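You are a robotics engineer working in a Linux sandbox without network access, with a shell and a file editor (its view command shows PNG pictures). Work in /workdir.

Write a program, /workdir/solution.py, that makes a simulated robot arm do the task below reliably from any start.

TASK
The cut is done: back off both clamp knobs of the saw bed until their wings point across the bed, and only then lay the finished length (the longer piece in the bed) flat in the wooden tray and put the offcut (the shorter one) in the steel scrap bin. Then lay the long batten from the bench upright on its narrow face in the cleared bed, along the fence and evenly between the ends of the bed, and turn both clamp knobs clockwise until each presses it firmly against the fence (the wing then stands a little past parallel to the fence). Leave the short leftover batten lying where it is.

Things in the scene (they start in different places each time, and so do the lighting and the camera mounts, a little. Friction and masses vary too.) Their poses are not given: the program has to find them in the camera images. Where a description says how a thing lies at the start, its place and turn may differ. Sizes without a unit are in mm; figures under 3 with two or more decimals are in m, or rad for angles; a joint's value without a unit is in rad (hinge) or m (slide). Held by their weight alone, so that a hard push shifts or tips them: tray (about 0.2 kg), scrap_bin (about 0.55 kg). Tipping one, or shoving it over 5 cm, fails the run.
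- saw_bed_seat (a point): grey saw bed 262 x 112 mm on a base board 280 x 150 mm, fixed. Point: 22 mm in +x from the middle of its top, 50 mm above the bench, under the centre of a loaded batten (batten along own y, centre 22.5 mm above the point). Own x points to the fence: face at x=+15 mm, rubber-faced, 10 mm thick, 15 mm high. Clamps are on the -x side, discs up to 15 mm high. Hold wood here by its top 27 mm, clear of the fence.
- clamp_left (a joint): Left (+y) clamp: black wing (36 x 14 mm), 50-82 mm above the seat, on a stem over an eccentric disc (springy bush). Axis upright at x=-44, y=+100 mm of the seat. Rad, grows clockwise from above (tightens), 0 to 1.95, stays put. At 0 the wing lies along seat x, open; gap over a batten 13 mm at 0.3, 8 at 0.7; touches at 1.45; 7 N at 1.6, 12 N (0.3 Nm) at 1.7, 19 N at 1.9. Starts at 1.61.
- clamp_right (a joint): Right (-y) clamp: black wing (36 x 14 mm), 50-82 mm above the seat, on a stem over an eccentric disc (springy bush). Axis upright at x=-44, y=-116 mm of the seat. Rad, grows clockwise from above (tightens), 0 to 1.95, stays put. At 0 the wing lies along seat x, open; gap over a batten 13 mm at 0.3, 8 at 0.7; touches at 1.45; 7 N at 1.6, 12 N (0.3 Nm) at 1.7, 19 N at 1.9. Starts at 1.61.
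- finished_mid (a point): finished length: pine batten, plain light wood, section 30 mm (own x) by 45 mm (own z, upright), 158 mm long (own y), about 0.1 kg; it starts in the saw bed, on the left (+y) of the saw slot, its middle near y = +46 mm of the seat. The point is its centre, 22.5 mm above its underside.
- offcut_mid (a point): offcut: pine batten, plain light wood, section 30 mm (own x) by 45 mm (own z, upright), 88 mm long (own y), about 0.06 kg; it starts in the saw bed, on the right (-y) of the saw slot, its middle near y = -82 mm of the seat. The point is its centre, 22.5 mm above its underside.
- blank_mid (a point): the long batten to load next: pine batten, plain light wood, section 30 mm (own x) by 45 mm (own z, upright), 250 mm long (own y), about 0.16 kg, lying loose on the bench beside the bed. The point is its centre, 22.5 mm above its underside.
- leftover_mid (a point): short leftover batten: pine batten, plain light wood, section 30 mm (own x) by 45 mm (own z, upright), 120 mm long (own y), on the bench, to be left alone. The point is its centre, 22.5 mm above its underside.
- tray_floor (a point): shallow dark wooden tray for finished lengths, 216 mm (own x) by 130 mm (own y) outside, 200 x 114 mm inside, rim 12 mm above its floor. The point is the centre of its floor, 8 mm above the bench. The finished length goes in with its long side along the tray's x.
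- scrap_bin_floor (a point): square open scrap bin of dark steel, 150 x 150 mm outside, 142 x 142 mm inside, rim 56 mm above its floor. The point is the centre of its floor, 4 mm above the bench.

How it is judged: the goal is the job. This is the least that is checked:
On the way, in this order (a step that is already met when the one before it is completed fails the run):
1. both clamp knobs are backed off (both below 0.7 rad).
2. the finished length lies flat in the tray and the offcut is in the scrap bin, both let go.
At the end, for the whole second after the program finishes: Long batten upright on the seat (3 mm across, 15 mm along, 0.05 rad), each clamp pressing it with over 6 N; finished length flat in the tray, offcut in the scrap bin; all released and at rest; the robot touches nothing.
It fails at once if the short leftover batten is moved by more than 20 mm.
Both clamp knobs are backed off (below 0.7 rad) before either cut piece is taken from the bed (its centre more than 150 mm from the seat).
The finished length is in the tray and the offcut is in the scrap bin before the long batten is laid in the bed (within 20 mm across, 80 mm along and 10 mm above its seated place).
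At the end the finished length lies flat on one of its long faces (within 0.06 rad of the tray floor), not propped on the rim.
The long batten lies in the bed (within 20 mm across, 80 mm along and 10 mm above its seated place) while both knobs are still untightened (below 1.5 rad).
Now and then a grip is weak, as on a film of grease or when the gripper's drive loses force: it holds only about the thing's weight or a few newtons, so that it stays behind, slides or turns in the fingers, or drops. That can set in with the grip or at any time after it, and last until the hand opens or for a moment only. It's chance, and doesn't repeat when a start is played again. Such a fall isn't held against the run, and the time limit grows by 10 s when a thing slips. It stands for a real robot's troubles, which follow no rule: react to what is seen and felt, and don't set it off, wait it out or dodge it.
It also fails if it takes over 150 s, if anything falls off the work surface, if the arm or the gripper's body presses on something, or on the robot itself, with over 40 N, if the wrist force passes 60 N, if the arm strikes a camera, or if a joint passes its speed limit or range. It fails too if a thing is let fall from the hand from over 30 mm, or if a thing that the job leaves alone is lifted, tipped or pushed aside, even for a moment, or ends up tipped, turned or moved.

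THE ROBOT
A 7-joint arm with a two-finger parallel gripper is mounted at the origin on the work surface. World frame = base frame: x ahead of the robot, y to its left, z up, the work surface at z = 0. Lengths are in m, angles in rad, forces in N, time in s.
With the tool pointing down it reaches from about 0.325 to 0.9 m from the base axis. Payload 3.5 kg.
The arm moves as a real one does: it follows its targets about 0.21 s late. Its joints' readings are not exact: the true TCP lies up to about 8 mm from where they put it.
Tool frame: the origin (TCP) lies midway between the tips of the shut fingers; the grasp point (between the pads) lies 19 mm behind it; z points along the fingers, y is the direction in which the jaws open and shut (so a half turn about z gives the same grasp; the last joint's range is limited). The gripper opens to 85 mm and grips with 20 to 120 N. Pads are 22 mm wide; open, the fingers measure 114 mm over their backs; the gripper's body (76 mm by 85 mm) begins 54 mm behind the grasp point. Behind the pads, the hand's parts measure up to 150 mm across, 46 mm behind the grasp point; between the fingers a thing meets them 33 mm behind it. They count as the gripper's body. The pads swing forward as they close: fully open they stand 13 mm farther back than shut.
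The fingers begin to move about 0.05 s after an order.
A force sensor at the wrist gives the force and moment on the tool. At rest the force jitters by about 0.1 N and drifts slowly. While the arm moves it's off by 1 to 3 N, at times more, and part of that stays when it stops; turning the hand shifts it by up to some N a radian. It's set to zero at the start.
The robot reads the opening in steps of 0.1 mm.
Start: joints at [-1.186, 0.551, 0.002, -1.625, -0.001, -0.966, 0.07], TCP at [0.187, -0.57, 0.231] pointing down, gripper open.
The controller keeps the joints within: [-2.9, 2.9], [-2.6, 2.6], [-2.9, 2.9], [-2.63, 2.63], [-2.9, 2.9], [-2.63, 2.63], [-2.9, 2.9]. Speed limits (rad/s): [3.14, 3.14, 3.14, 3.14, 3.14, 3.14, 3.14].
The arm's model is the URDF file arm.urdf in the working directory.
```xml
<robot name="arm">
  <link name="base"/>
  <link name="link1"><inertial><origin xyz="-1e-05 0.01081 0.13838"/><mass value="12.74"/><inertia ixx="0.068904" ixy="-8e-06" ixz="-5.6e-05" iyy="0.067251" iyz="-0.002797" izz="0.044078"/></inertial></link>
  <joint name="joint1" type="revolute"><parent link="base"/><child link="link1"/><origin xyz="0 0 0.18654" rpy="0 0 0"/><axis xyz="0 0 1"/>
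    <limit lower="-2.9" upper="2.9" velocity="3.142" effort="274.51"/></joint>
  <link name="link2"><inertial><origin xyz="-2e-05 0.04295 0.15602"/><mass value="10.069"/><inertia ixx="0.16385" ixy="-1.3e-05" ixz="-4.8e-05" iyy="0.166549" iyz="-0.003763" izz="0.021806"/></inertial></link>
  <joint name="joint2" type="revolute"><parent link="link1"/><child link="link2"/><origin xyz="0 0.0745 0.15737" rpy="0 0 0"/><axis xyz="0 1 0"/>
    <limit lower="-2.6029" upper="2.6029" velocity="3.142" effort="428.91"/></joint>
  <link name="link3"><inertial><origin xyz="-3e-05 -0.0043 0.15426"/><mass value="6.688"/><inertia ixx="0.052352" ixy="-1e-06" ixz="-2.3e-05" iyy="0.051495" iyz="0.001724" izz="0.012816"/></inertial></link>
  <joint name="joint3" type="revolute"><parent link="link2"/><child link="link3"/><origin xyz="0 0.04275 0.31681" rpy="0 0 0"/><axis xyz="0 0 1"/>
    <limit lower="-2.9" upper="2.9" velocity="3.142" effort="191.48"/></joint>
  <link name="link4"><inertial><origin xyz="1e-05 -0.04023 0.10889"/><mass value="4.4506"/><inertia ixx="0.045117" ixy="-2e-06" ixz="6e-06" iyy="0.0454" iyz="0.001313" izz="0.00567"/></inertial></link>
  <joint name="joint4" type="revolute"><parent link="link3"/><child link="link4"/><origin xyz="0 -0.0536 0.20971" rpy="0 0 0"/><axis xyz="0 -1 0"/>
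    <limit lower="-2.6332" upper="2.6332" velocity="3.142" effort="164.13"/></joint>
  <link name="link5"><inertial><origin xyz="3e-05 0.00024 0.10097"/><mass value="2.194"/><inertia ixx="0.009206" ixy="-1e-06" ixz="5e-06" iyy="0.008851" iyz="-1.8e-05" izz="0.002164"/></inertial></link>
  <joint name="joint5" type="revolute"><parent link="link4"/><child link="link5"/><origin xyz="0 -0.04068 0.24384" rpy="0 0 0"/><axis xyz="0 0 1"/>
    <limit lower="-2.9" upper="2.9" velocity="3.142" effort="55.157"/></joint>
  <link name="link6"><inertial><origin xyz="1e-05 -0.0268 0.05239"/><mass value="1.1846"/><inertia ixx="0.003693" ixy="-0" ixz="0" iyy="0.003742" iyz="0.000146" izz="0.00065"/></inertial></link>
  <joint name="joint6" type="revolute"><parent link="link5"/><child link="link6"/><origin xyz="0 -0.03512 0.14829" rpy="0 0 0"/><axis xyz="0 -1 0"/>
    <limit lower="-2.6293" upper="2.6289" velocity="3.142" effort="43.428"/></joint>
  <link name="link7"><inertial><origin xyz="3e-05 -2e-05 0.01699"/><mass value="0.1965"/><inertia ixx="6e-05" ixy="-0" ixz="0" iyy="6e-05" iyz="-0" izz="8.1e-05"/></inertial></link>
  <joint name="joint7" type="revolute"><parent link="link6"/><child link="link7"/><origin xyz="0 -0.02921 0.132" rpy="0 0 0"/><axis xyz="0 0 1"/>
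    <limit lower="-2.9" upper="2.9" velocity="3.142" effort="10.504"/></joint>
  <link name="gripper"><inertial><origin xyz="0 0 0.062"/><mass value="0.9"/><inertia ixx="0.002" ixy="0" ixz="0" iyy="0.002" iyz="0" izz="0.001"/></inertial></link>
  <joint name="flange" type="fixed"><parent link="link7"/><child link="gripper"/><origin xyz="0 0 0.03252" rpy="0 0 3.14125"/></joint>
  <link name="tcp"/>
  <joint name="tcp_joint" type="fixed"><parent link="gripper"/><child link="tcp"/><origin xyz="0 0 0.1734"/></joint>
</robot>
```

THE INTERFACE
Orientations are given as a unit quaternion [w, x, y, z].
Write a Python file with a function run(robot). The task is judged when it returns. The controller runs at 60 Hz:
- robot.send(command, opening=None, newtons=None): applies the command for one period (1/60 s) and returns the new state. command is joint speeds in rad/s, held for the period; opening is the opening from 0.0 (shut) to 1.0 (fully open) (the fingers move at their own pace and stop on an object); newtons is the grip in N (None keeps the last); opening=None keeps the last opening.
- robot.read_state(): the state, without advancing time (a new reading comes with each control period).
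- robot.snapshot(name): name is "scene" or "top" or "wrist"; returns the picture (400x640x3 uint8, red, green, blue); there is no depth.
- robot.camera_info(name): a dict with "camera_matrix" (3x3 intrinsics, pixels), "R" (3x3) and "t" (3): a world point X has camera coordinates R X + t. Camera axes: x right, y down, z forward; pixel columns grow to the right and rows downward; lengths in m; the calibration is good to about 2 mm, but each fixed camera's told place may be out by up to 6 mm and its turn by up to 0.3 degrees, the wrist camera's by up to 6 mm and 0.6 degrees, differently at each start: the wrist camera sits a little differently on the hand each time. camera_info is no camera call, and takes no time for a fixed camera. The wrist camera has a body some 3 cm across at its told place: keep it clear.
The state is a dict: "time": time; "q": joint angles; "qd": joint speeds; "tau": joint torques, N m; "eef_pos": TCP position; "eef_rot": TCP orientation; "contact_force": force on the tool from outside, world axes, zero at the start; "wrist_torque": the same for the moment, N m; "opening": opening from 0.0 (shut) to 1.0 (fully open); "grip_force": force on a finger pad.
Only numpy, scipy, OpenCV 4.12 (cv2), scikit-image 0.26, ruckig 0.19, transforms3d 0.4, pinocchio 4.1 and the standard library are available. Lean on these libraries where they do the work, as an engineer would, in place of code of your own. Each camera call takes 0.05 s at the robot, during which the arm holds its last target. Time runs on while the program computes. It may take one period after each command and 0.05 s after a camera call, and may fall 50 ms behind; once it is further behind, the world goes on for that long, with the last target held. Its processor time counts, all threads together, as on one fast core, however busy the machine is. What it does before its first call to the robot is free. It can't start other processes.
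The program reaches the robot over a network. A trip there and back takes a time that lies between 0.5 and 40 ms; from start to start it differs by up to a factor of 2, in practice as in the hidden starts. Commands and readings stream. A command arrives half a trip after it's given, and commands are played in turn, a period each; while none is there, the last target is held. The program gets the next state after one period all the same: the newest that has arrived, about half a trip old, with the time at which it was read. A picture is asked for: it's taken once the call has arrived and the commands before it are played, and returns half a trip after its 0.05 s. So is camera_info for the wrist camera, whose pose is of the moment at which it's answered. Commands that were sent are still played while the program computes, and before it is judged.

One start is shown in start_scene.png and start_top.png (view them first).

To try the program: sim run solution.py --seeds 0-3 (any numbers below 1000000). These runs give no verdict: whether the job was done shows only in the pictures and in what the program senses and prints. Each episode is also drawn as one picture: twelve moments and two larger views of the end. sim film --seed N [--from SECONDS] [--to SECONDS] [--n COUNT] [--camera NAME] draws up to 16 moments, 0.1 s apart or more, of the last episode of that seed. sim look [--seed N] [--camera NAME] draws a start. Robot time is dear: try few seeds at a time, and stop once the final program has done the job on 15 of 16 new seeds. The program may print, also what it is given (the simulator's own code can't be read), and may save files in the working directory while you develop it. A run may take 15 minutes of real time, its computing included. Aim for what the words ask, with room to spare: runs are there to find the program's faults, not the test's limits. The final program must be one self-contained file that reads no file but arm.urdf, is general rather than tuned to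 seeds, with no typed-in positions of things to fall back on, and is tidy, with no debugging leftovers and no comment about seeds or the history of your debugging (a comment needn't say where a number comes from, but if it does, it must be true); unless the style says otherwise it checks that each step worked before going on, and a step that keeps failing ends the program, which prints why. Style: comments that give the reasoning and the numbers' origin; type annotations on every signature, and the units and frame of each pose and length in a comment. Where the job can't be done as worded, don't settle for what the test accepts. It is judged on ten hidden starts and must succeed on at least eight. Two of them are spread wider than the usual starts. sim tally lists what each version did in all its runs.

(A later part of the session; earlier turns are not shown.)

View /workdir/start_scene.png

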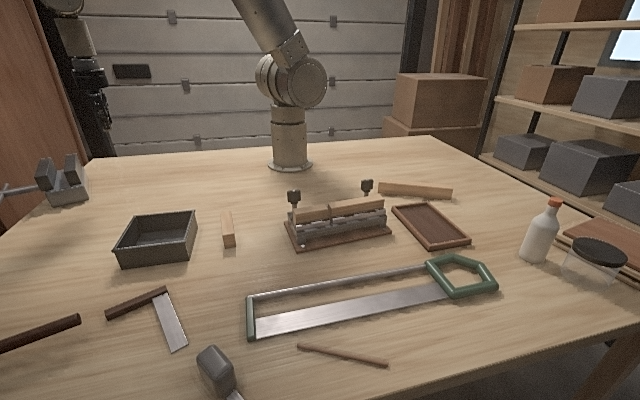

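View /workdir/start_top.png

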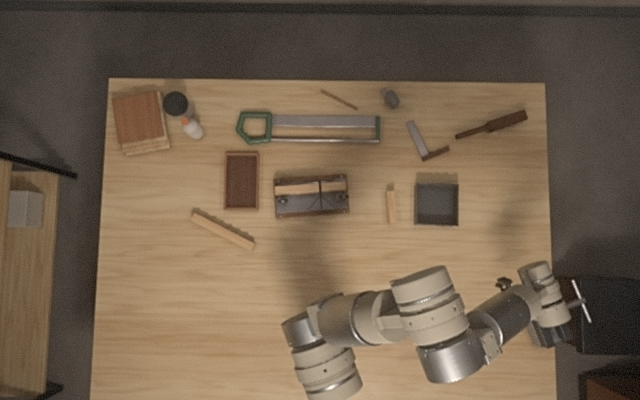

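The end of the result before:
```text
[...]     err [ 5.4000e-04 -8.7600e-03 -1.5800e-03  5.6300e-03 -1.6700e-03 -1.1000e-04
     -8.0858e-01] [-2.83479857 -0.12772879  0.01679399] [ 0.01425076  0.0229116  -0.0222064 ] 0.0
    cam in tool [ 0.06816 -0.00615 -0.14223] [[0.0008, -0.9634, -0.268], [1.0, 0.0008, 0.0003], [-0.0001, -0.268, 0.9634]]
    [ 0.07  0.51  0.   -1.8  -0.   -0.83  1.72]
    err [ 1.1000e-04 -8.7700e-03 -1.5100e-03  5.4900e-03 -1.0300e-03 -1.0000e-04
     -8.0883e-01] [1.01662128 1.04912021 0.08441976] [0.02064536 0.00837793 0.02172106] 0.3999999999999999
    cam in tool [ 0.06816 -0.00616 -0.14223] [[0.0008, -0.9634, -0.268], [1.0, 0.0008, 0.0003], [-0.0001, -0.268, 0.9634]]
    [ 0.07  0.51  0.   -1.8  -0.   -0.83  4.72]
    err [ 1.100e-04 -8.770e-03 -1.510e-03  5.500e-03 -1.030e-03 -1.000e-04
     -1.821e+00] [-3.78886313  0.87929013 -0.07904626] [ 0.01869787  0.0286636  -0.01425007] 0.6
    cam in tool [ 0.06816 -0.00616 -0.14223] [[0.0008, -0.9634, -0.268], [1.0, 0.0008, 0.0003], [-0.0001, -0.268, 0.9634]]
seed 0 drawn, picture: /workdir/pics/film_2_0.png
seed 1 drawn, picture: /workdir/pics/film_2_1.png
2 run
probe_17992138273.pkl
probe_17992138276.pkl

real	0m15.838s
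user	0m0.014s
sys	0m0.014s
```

```bash
cd /workdir; python3 -c "
import pickle,cv2,numpy as np,glob
np.set_printoptions(precision=4,suppress=True,linewidth=200)
for k,f in enumerate(sorted(glob.glob('data/probe*'))):
  out,log=pickle.load(open(f,'rb'))
  ims=[o[1][...,::-1] for o in out[3:]]
  cv2.imwrite(f'm{k}.png',np.vstack([np.hstack(ims[k*2:k*2+2]) for k in range(3)]))
for i in list(range(0,30,3))+list(range(30,300,10)):
  q,s=log[i]; print(i,round(s['time'],3),s['q']-q,s['contact_force'],s['wrist_torque'])
print([(round(s['opening'],3),round(s['grip_force'],1)) for q,s in log[450:560:3]])
"
```

View /workdir/m0.png

View /workdir/m1.png

```text
0 0.2 [ 0.  0.  0. -0.  0.  0. -0.] [ 0.0021  0.0239 -0.0453] [-0.0023 -0.0041  0.0079]
3 0.25 [ 0.      0.0001  0.0001 -0.0001  0.0001  0.     -0.0005] [ 0.2509  0.1413 -0.2786] [ 0.0039 -0.0142 -0.0056]
6 0.3 [-0.0005  0.0001  0.0001 -0.0002  0.0001  0.0001 -0.0025] [ 0.1243  0.1193 -0.0994] [ 0.0103 -0.0213 -0.0041]
9 0.35 [-0.0019  0.0001  0.     -0.0004  0.      0.0004 -0.0071] [0.0358 0.1765 0.1435] [-0.     -0.0048 -0.0038]
12 0.4 [-0.0042  0.0001  0.0001 -0.0008  0.0001  0.0008 -0.0142] [ 0.2086  0.1414 -0.1029] [ 0.0086 -0.0173 -0.0008]
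15 0.45 [-0.0075 -0.0003  0.0001 -0.0011  0.0001  0.0014 -0.0243] [-0.1411  0.3571 -0.3547] [ 0.0226  0.0001 -0.0005]
18 0.5 [-0.0116 -0.0016 -0.0001 -0.0007  0.      0.0023 -0.0373] [-0.1223  0.4832  0.0626] [ 0.0063  0.0073 -0.0037]
21 0.55 [-0.0161 -0.0033 -0.0004 -0.0004  0.      0.0034 -0.0529] [0.108  0.3801 0.3124] [-0.0022  0.0028 -0.0039]
24 0.6 [-0.0212 -0.0047 -0.0007 -0.0005 -0.0002  0.0043 -0.0709] [-0.1113  0.096  -0.0672] [0.0067 0.0078 0.0044]
27 0.65 [-0.027  -0.0058 -0.001  -0.0011 -0.0005  0.0052 -0.0908] [-0.2254  0.0929 -0.4255] [0.0064 0.0158 0.002 ]
30 0.7 [-0.0331 -0.0065 -0.0012 -0.002  -0.0005  0.0063 -0.1125] [-0.2267 -0.1254 -0.4972] [ 0.0012  0.0149 -0.0029]
40 0.867 [-0.0558 -0.0063 -0.0012 -0.0065 -0.0004  0.0105 -0.1914] [-0.7941 -0.0579 -0.5723] [ 0.0032  0.0242 -0.0027]
50 1.033 [-0.0782 -0.0059 -0.0012 -0.0107 -0.0003  0.0147 -0.2698] [-1.4033 -0.9543  0.7824] [-0.0071  0.0287 -0.0133]
60 1.2 [-0.097  -0.0055 -0.0011 -0.0143 -0.0003  0.0184 -0.3365] [-1.1795 -0.6205 -0.57  ] [-0.0091  0.0151 -0.0119]
70 1.367 [-0.1098 -0.0053 -0.0011 -0.0168 -0.0002  0.0209 -0.3827] [-0.8144 -0.2111  0.862 ] [-0.0053  0.0092 -0.02  ]
80 1.533 [-0.1151 -0.0052 -0.001  -0.0178 -0.0001  0.022  -0.4031] [-2.6386 -0.1678  0.1985] [ 0.007   0.0092 -0.0176]
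90 1.7 [-0.1124 -0.0052 -0.0009 -0.0174 -0.0001  0.0216 -0.3955] [-3.5358 -1.0009 -0.5287] [ 0.0103 -0.0024 -0.0168]
100 1.867 [-0.1018 -0.0055 -0.0009 -0.0155  0.      0.0197 -0.3605] [-3.3858  0.3255  2.5025] [ 0.0218 -0.0092 -0.0197]
110 2.033 [-0.0847 -0.0058 -0.0008 -0.0124  0.0001  0.0165 -0.3022] [-3.634   1.074  -0.0613] [ 0.0342 -0.0099 -0.0216]
120 2.2 [-0.063  -0.0063 -0.0008 -0.0084  0.0001  0.0125 -0.2276] [-3.0577  1.8798 -0.9449] [ 0.0495  0.0011 -0.0081]
130 2.367 [-0.0398 -0.0067 -0.0007 -0.0041  0.      0.0081 -0.1469] [-3.5675  1.797   0.2955] [ 0.0549  0.0019 -0.0026]
140 2.533 [-0.0189 -0.0071 -0.0008 -0.0001 -0.      0.0041 -0.0733] [-4.3979  2.2406  0.1644] [ 0.0531  0.0014 -0.0065]
150 2.7 [-0.005  -0.0073 -0.0008  0.0026 -0.0002  0.0014 -0.0232] [-4.2996  1.4999  0.1654] [ 0.0496  0.0157 -0.005 ]
160 2.867 [-0.0013 -0.0081 -0.001   0.0045 -0.0008  0.0003 -0.0052] [-4.4141  1.807  -0.1235] [ 0.0295  0.0199 -0.004 ]
170 3.033 [-0.0007 -0.0085 -0.0014  0.0051 -0.001  -0.     -0.001 ] [-4.4287  1.6105 -0.0502] [ 0.0285  0.023  -0.0072]
180 3.2 [-0.0003 -0.0087 -0.0015  0.0053 -0.0011 -0.0001 -0.0002] [-4.4165  1.6504 -0.0939] [ 0.0297  0.0321 -0.0044]
190 3.442 [ 0.     -0.0087 -0.0014  0.0054 -0.0011 -0.0001 -0.    ] [-4.5535  1.582  -0.0632] [0.0283 0.0328 0.0007]
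200 3.608 [-0.0074 -0.0068 -0.0015  0.0087 -0.0012 -0.0015 -0.0073] [-4.5611  1.5747 -0.1971] [0.0293 0.0261 0.004 ]
210 3.775 [-0.0368  0.0006 -0.0021  0.0223 -0.0015 -0.0078 -0.0354] [-4.5962  1.2323 -0.1216] [-0.0134  0.0408 -0.0094]
220 3.942 [-0.0764  0.0106 -0.0022  0.0384 -0.0015 -0.0141 -0.0746] [-5.3269  0.3334 -1.5897] [-0.0334  0.0411 -0.0042]
230 4.108 [-0.1095  0.0187 -0.0021  0.0529 -0.0016 -0.02   -0.1087] [-4.113   0.9463 -0.1906] [-0.0258  0.0296 -0.005 ]
240 4.275 [-0.1247  0.0222 -0.0019  0.0598 -0.0016 -0.0229 -0.1523] [-3.175   1.272  -0.1252] [ 0.0051  0.0168 -0.0027]
250 4.442 [-0.1161  0.0196 -0.0018  0.0566 -0.0015 -0.0217 -0.2256] [-4.2368  1.0267  0.6236] [0.036  0.0084 0.0015]
260 4.608 [-0.0864  0.0115 -0.0017  0.0441 -0.0015 -0.0168 -0.2865] [-3.1717  1.3189  0.5748] [ 0.0679  0.0245 -0.0082]
270 4.775 [-0.0458  0.0008 -0.0017  0.0267 -0.0015 -0.0098 -0.3161] [-3.9298  1.1233  0.0066] [ 0.0686  0.0396 -0.0132]
280 4.942 [-0.0133 -0.007  -0.0018  0.0125 -0.0015 -0.0035 -0.3205] [-4.0984  1.1588  0.0546] [ 0.0583  0.0472 -0.0049]
290 5.108 [-0.0034 -0.0081 -0.002   0.0073 -0.0016 -0.0009 -0.3205] [-3.9058  0.8144  0.0024] [ 0.0254  0.0333 -0.01  ]
[(1.0, 0.0), (0.994, 0.0), (0.923, 0.0), (0.844, 0.0), (0.761, 0.0), (0.677, 0.0), (0.59, 0.0), (0.5, 0.0), (0.407, 0.0), (0.314, 0.0), (0.221, 0.0), (0.129, 0.0), (0.04, 0.0), (0.001, 0.0), (0.0, 0.0), (0.0, 0.0), (0.0, 0.0), (0.0, 0.0), (0.0, 0.0), (0.0, 0.0), (0.0, 0.0), (0.0, 0.0), (0.0, 0.0), (0.0, 0.0), (0.0, 0.0), (0.0, 0.0), (0.0, 0.0), (0.0, 0.0), (0.0, 0.0), (0.0, 0.0), (0.0, 0.0), (0.0, 0.0), (0.0, 0.0), (0.0, 0.0), (0.0, 0.0), (0.0, 0.0), (0.0, 0.0)]
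```

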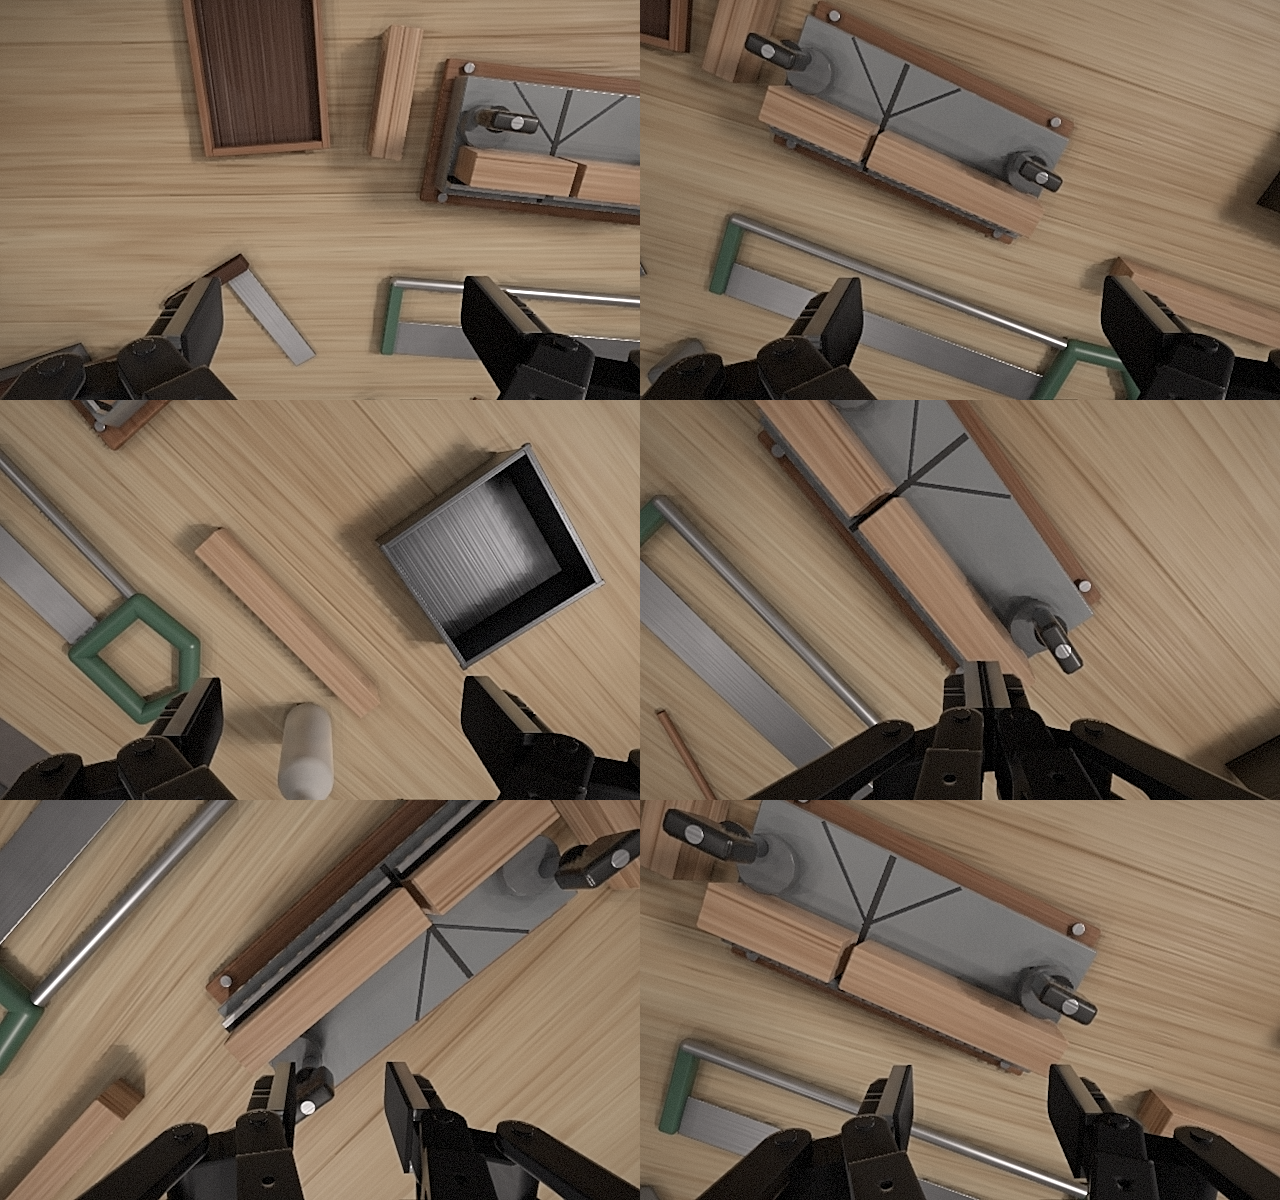

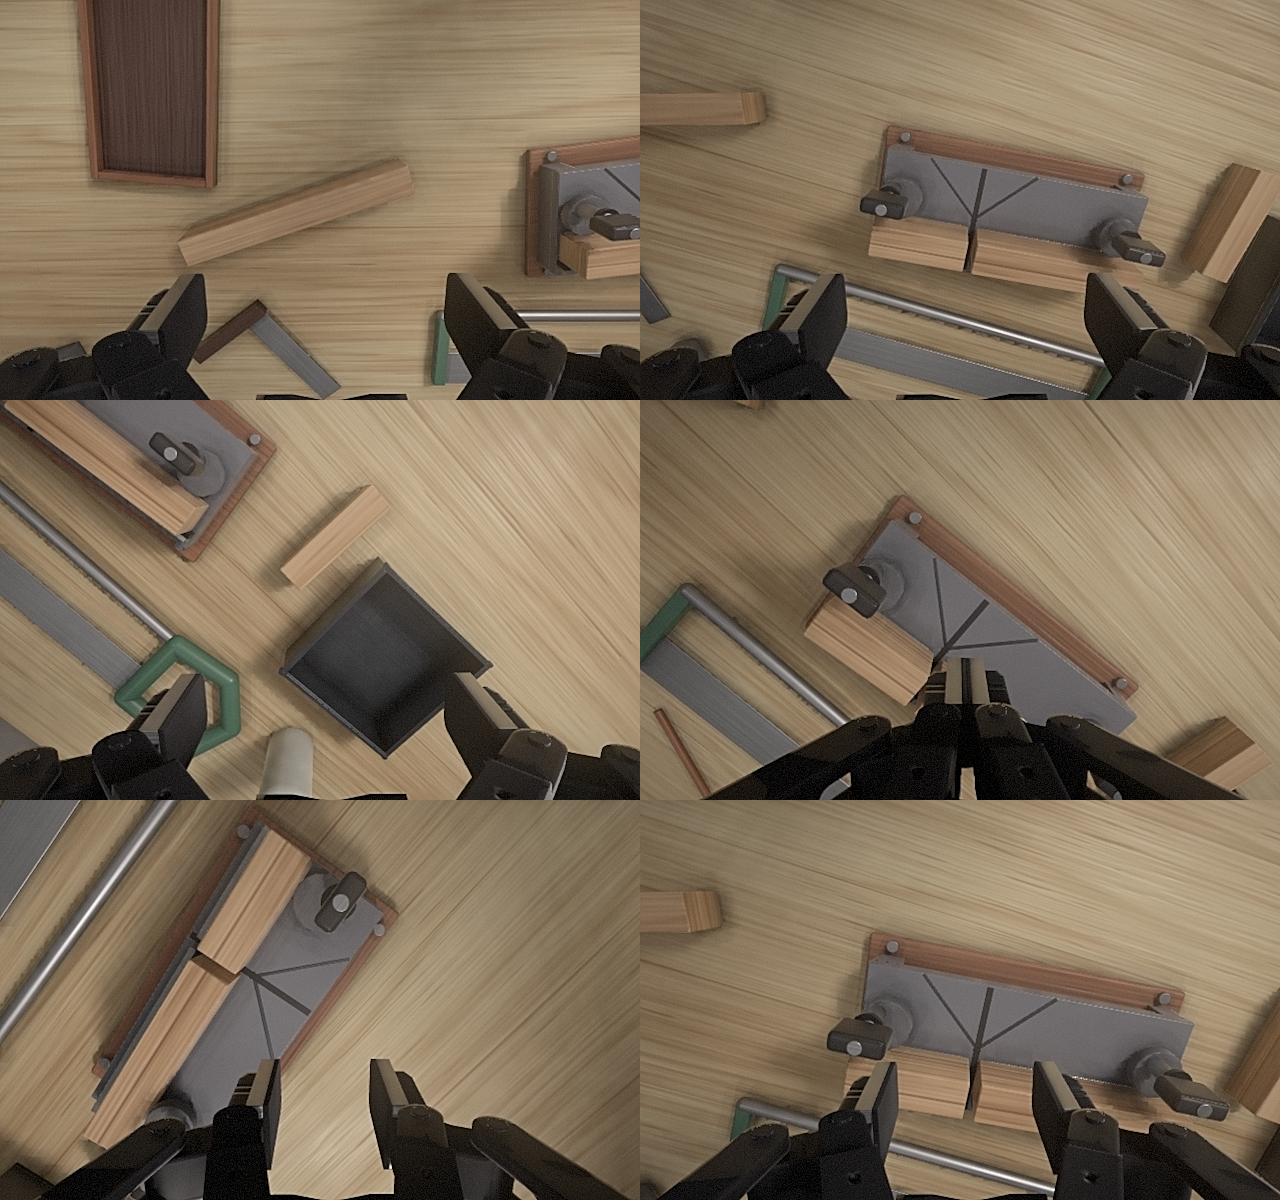

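```bash
cd /workdir; python3 -c "
import cv2,numpy as np,pickle,glob
def ch(i,s=1):
  f=cv2.GaussianBlur(i.astype(np.float32),(0,0),s)+4
  l=np.log(f); c=(l[...,2]-l[...,1])-0.35*(l[...,1]-l[...,0])
  return np.clip((c-np.median(c))*1200+90,0,255).astype(np.uint8)
ims=[ch(cv2.imread(f'pics/look_{i}.png')[50:330,80:570]) for i in range(6,18)]
cv2.imwrite('m.png',np.vstack([np.hstack(ims[k*3:k*3+3]) for k in range(4)]))
A=[]
for k,f in enumerate(sorted(glob.glob('data/probe*'))):
  out,log=pickle.load(open(f,'rb'))
  A.append(np.vstack([ch(out[j][1][...,::-1]) for j in (1,3,5)]))
cv2.imwrite('m2.png',np.hstack(A))
out,log=pickle.load(open(sorted(glob.glob('data/probe*'))[0],'rb'))
cv2.imwrite('m0.png',np.vstack([cv2.resize(out[8][1][:280,20:500,::-1],None,fx=3,fy=3,interpolation=cv2.INTER_CUBIC),cv2.resize(out[0][1][130:220,230:470,::-1],None,fx=6,fy=6,interpolation=cv2.INTER_CUBIC)]))
"
```

View /workdir/m.png

View /workdir/m2.png

View /workdir/m0.png

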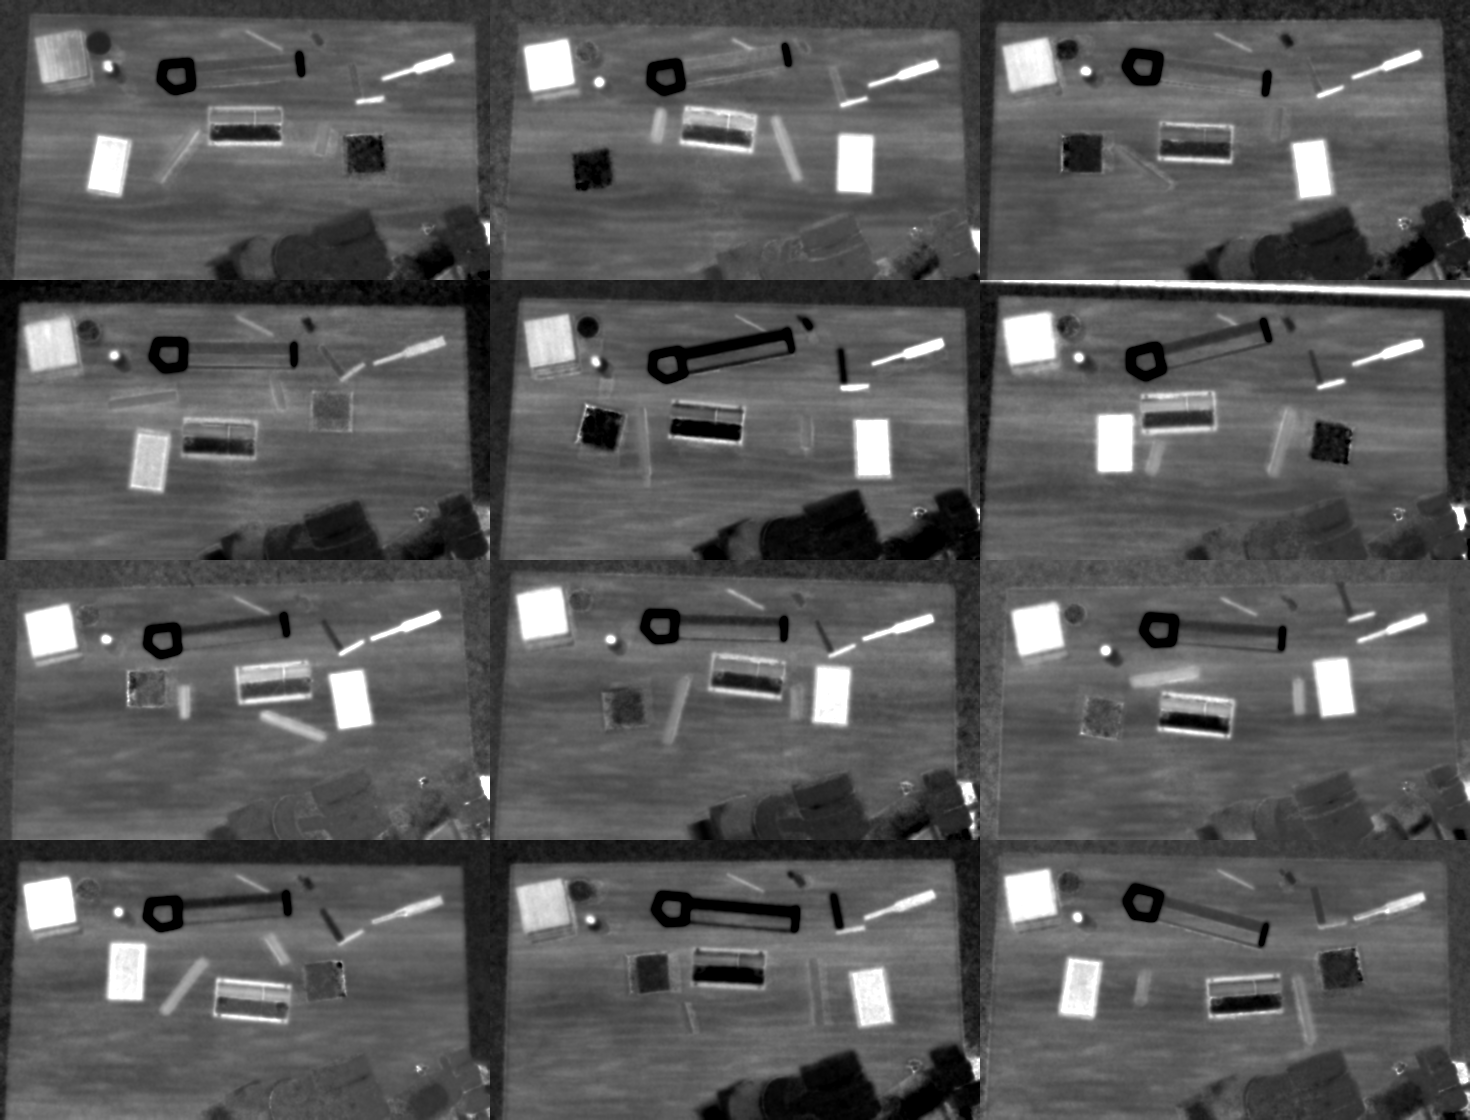

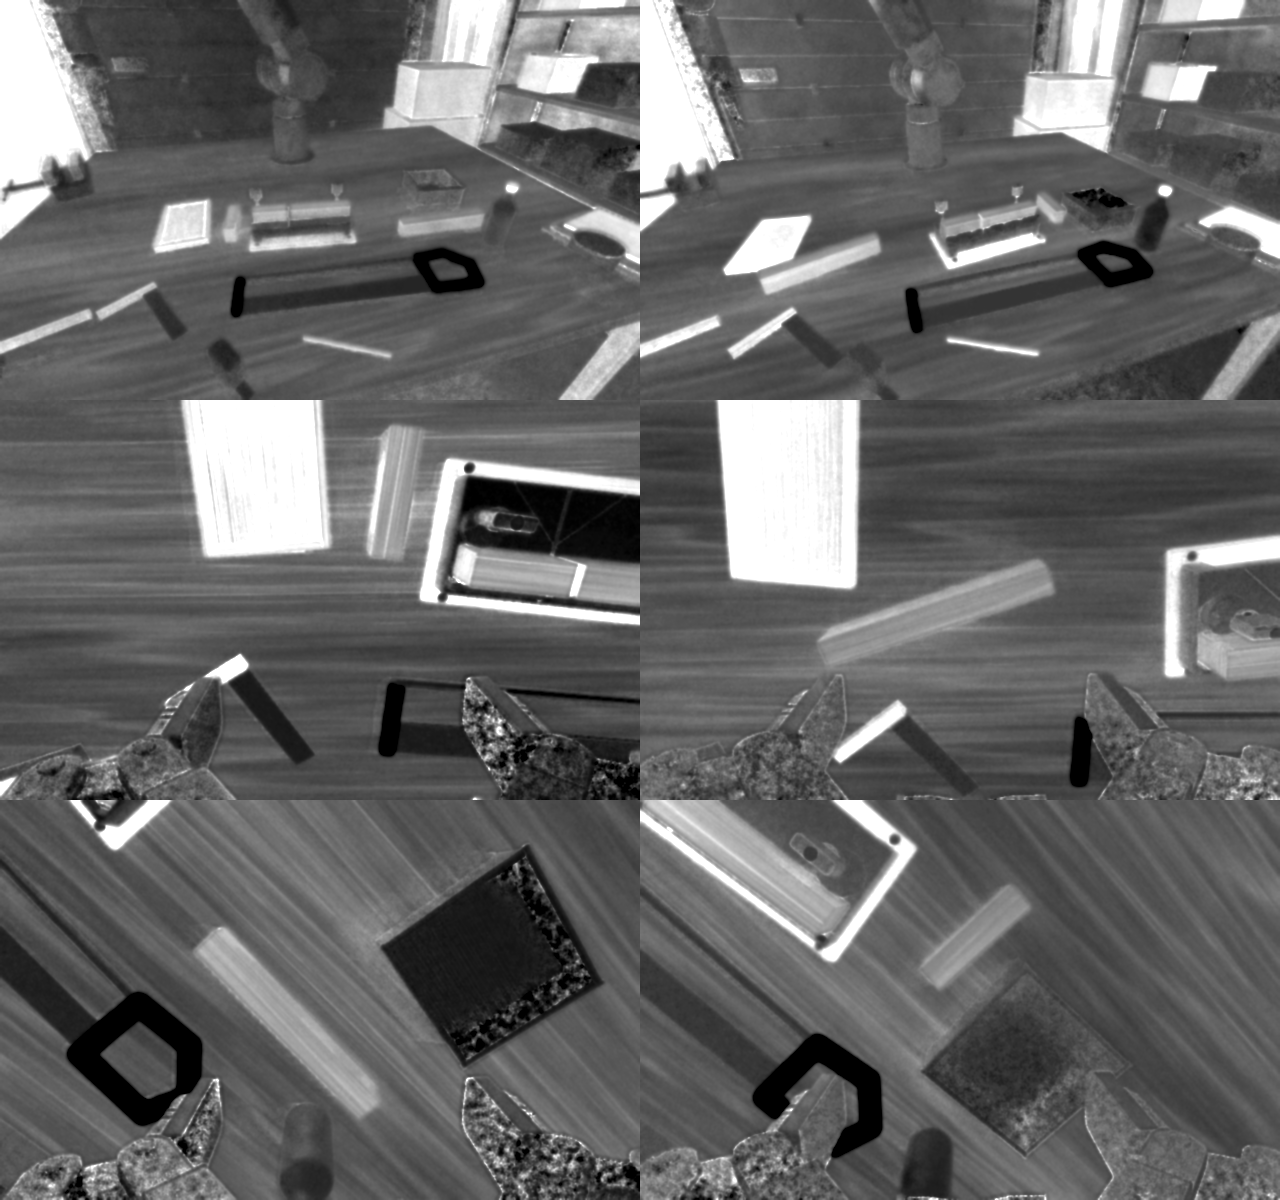

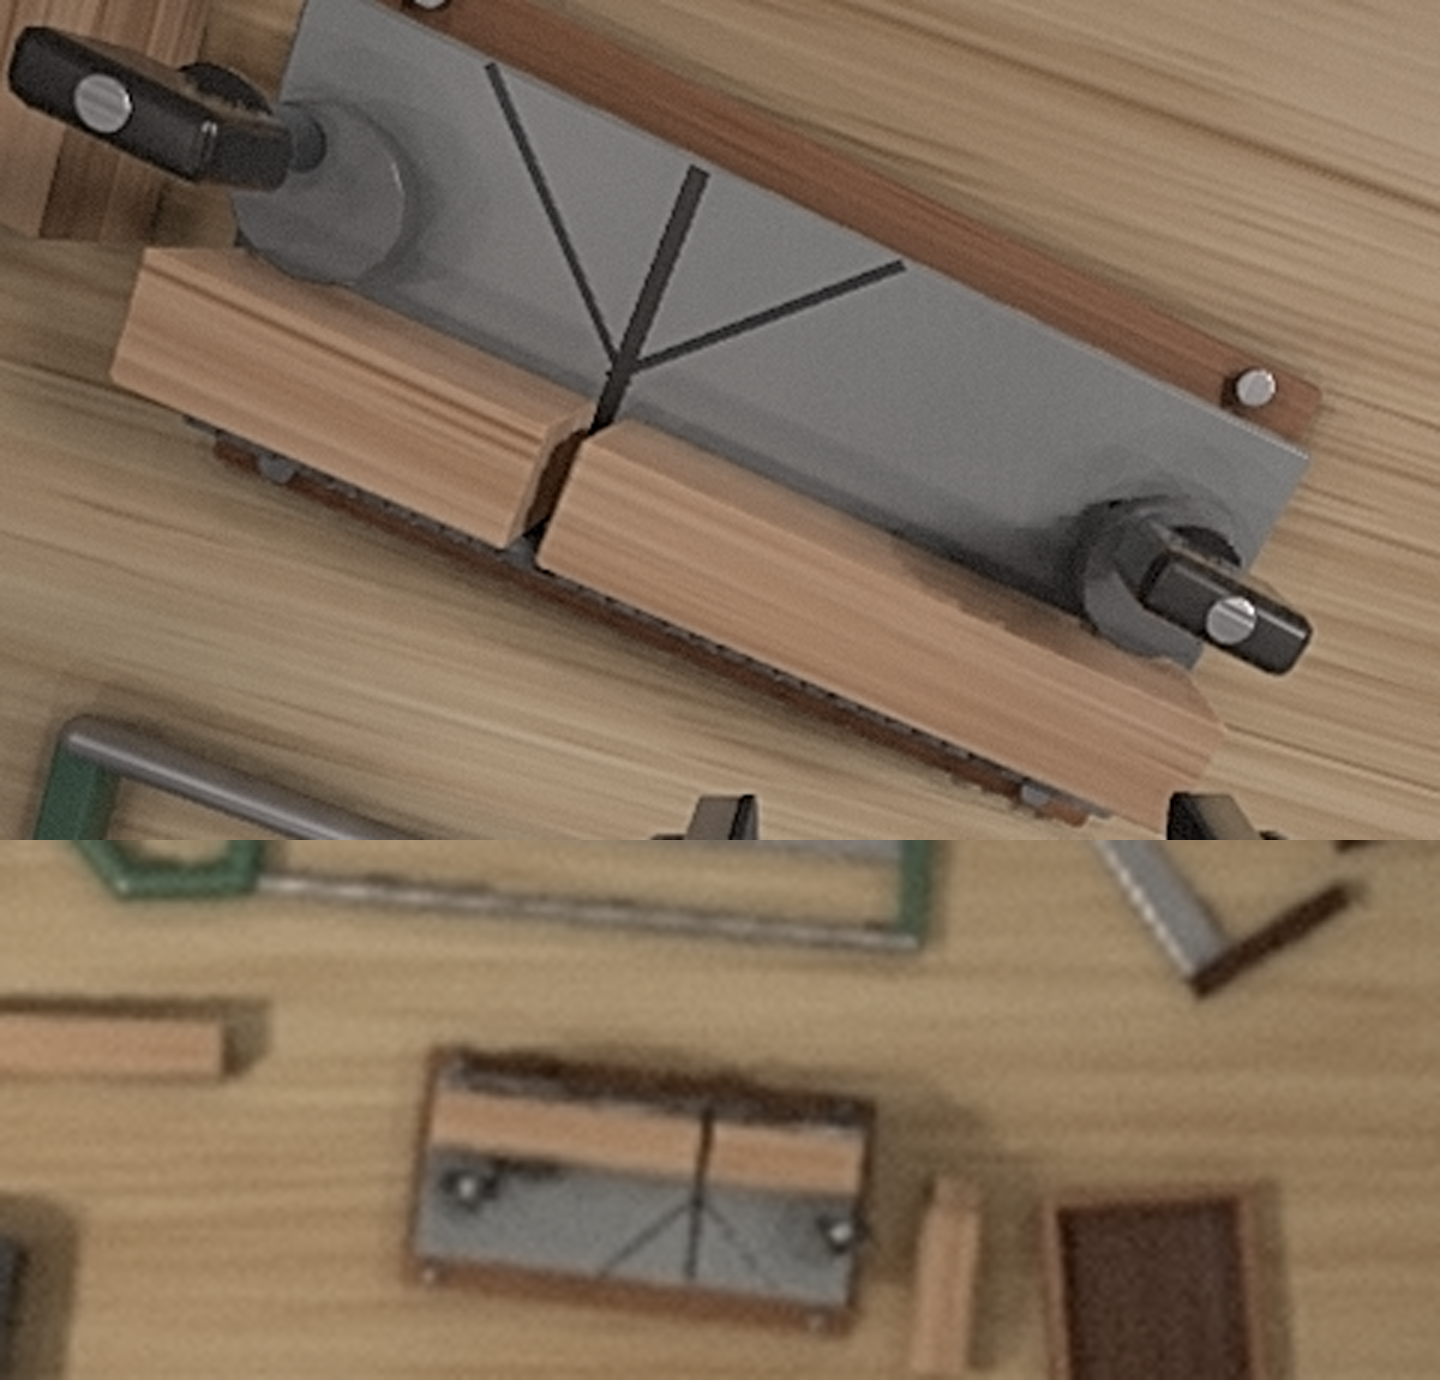

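```bash
cd /workdir; cat > dev/grab.py <<'E'
import pickle,time
def run(robot):
    o={n:(robot.snapshot(n),robot.camera_info(n)) for n in ('top','scene')}
    f='data/fix_%d.pkl'%time.time_ns(); pickle.dump(o,open(f,'wb')); print(f)
E
sim run dev/grab.py --seeds 0-23 > grab.log; python3 - <<'E'
import re,os
t=open('grab.log').read()
for s,f in re.findall(r'seed (\d+): ran.*?(data/fix_\d+.pkl)',t,re.S): os.rename(f,f'data/fixed{int(s):03d}.pkl')
E
tail -3 grab.log; ls data
cat > dev/rect.py <<'E'
import cv2,numpy as np,pickle,glob
def rect(im,ci,z):
    K,R,t=ci['camera_matrix'],ci['R'],ci['t']; s=.004
    A=np.array([[0,-s,1.0],[-s,0,.72],[0,0,z],[0,0,1]])
    return cv2.warpPerspective(im,K@np.c_[R,t]@A,(360,180),flags=cv2.INTER_LINEAR|cv2.WARP_INVERSE_MAP)
ims=[rect(*pickle.load(open(f,'rb'))['top'],.03)[...,::-1] for f in sorted(glob.glob('data/fixed*'))]
cv2.imwrite('m.png',np.vstack([np.hstack(ims[k*4:k*4+4]) for k in range(6)]))
E
python3 dev/rect.py
```

View /workdir/m.png

```text
  printed:
    data/fix_1799213964741996682.pkl
24 run
fixed000.pkl
fixed001.pkl
fixed002.pkl
fixed003.pkl
fixed004.pkl
fixed005.pkl
fixed006.pkl
fixed007.pkl
fixed008.pkl
fixed009.pkl
fixed010.pkl
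fixed011.pkl
fixed012.pkl
fixed013.pkl
fixed014.pkl
fixed015.pkl
fixed016.pkl
fixed017.pkl
fixed018.pkl
fixed019.pkl
fixed020.pkl
fixed021.pkl
fixed022.pkl
fixed023.pkl
probe_17992138273.pkl
probe_17992138276.pkl
```

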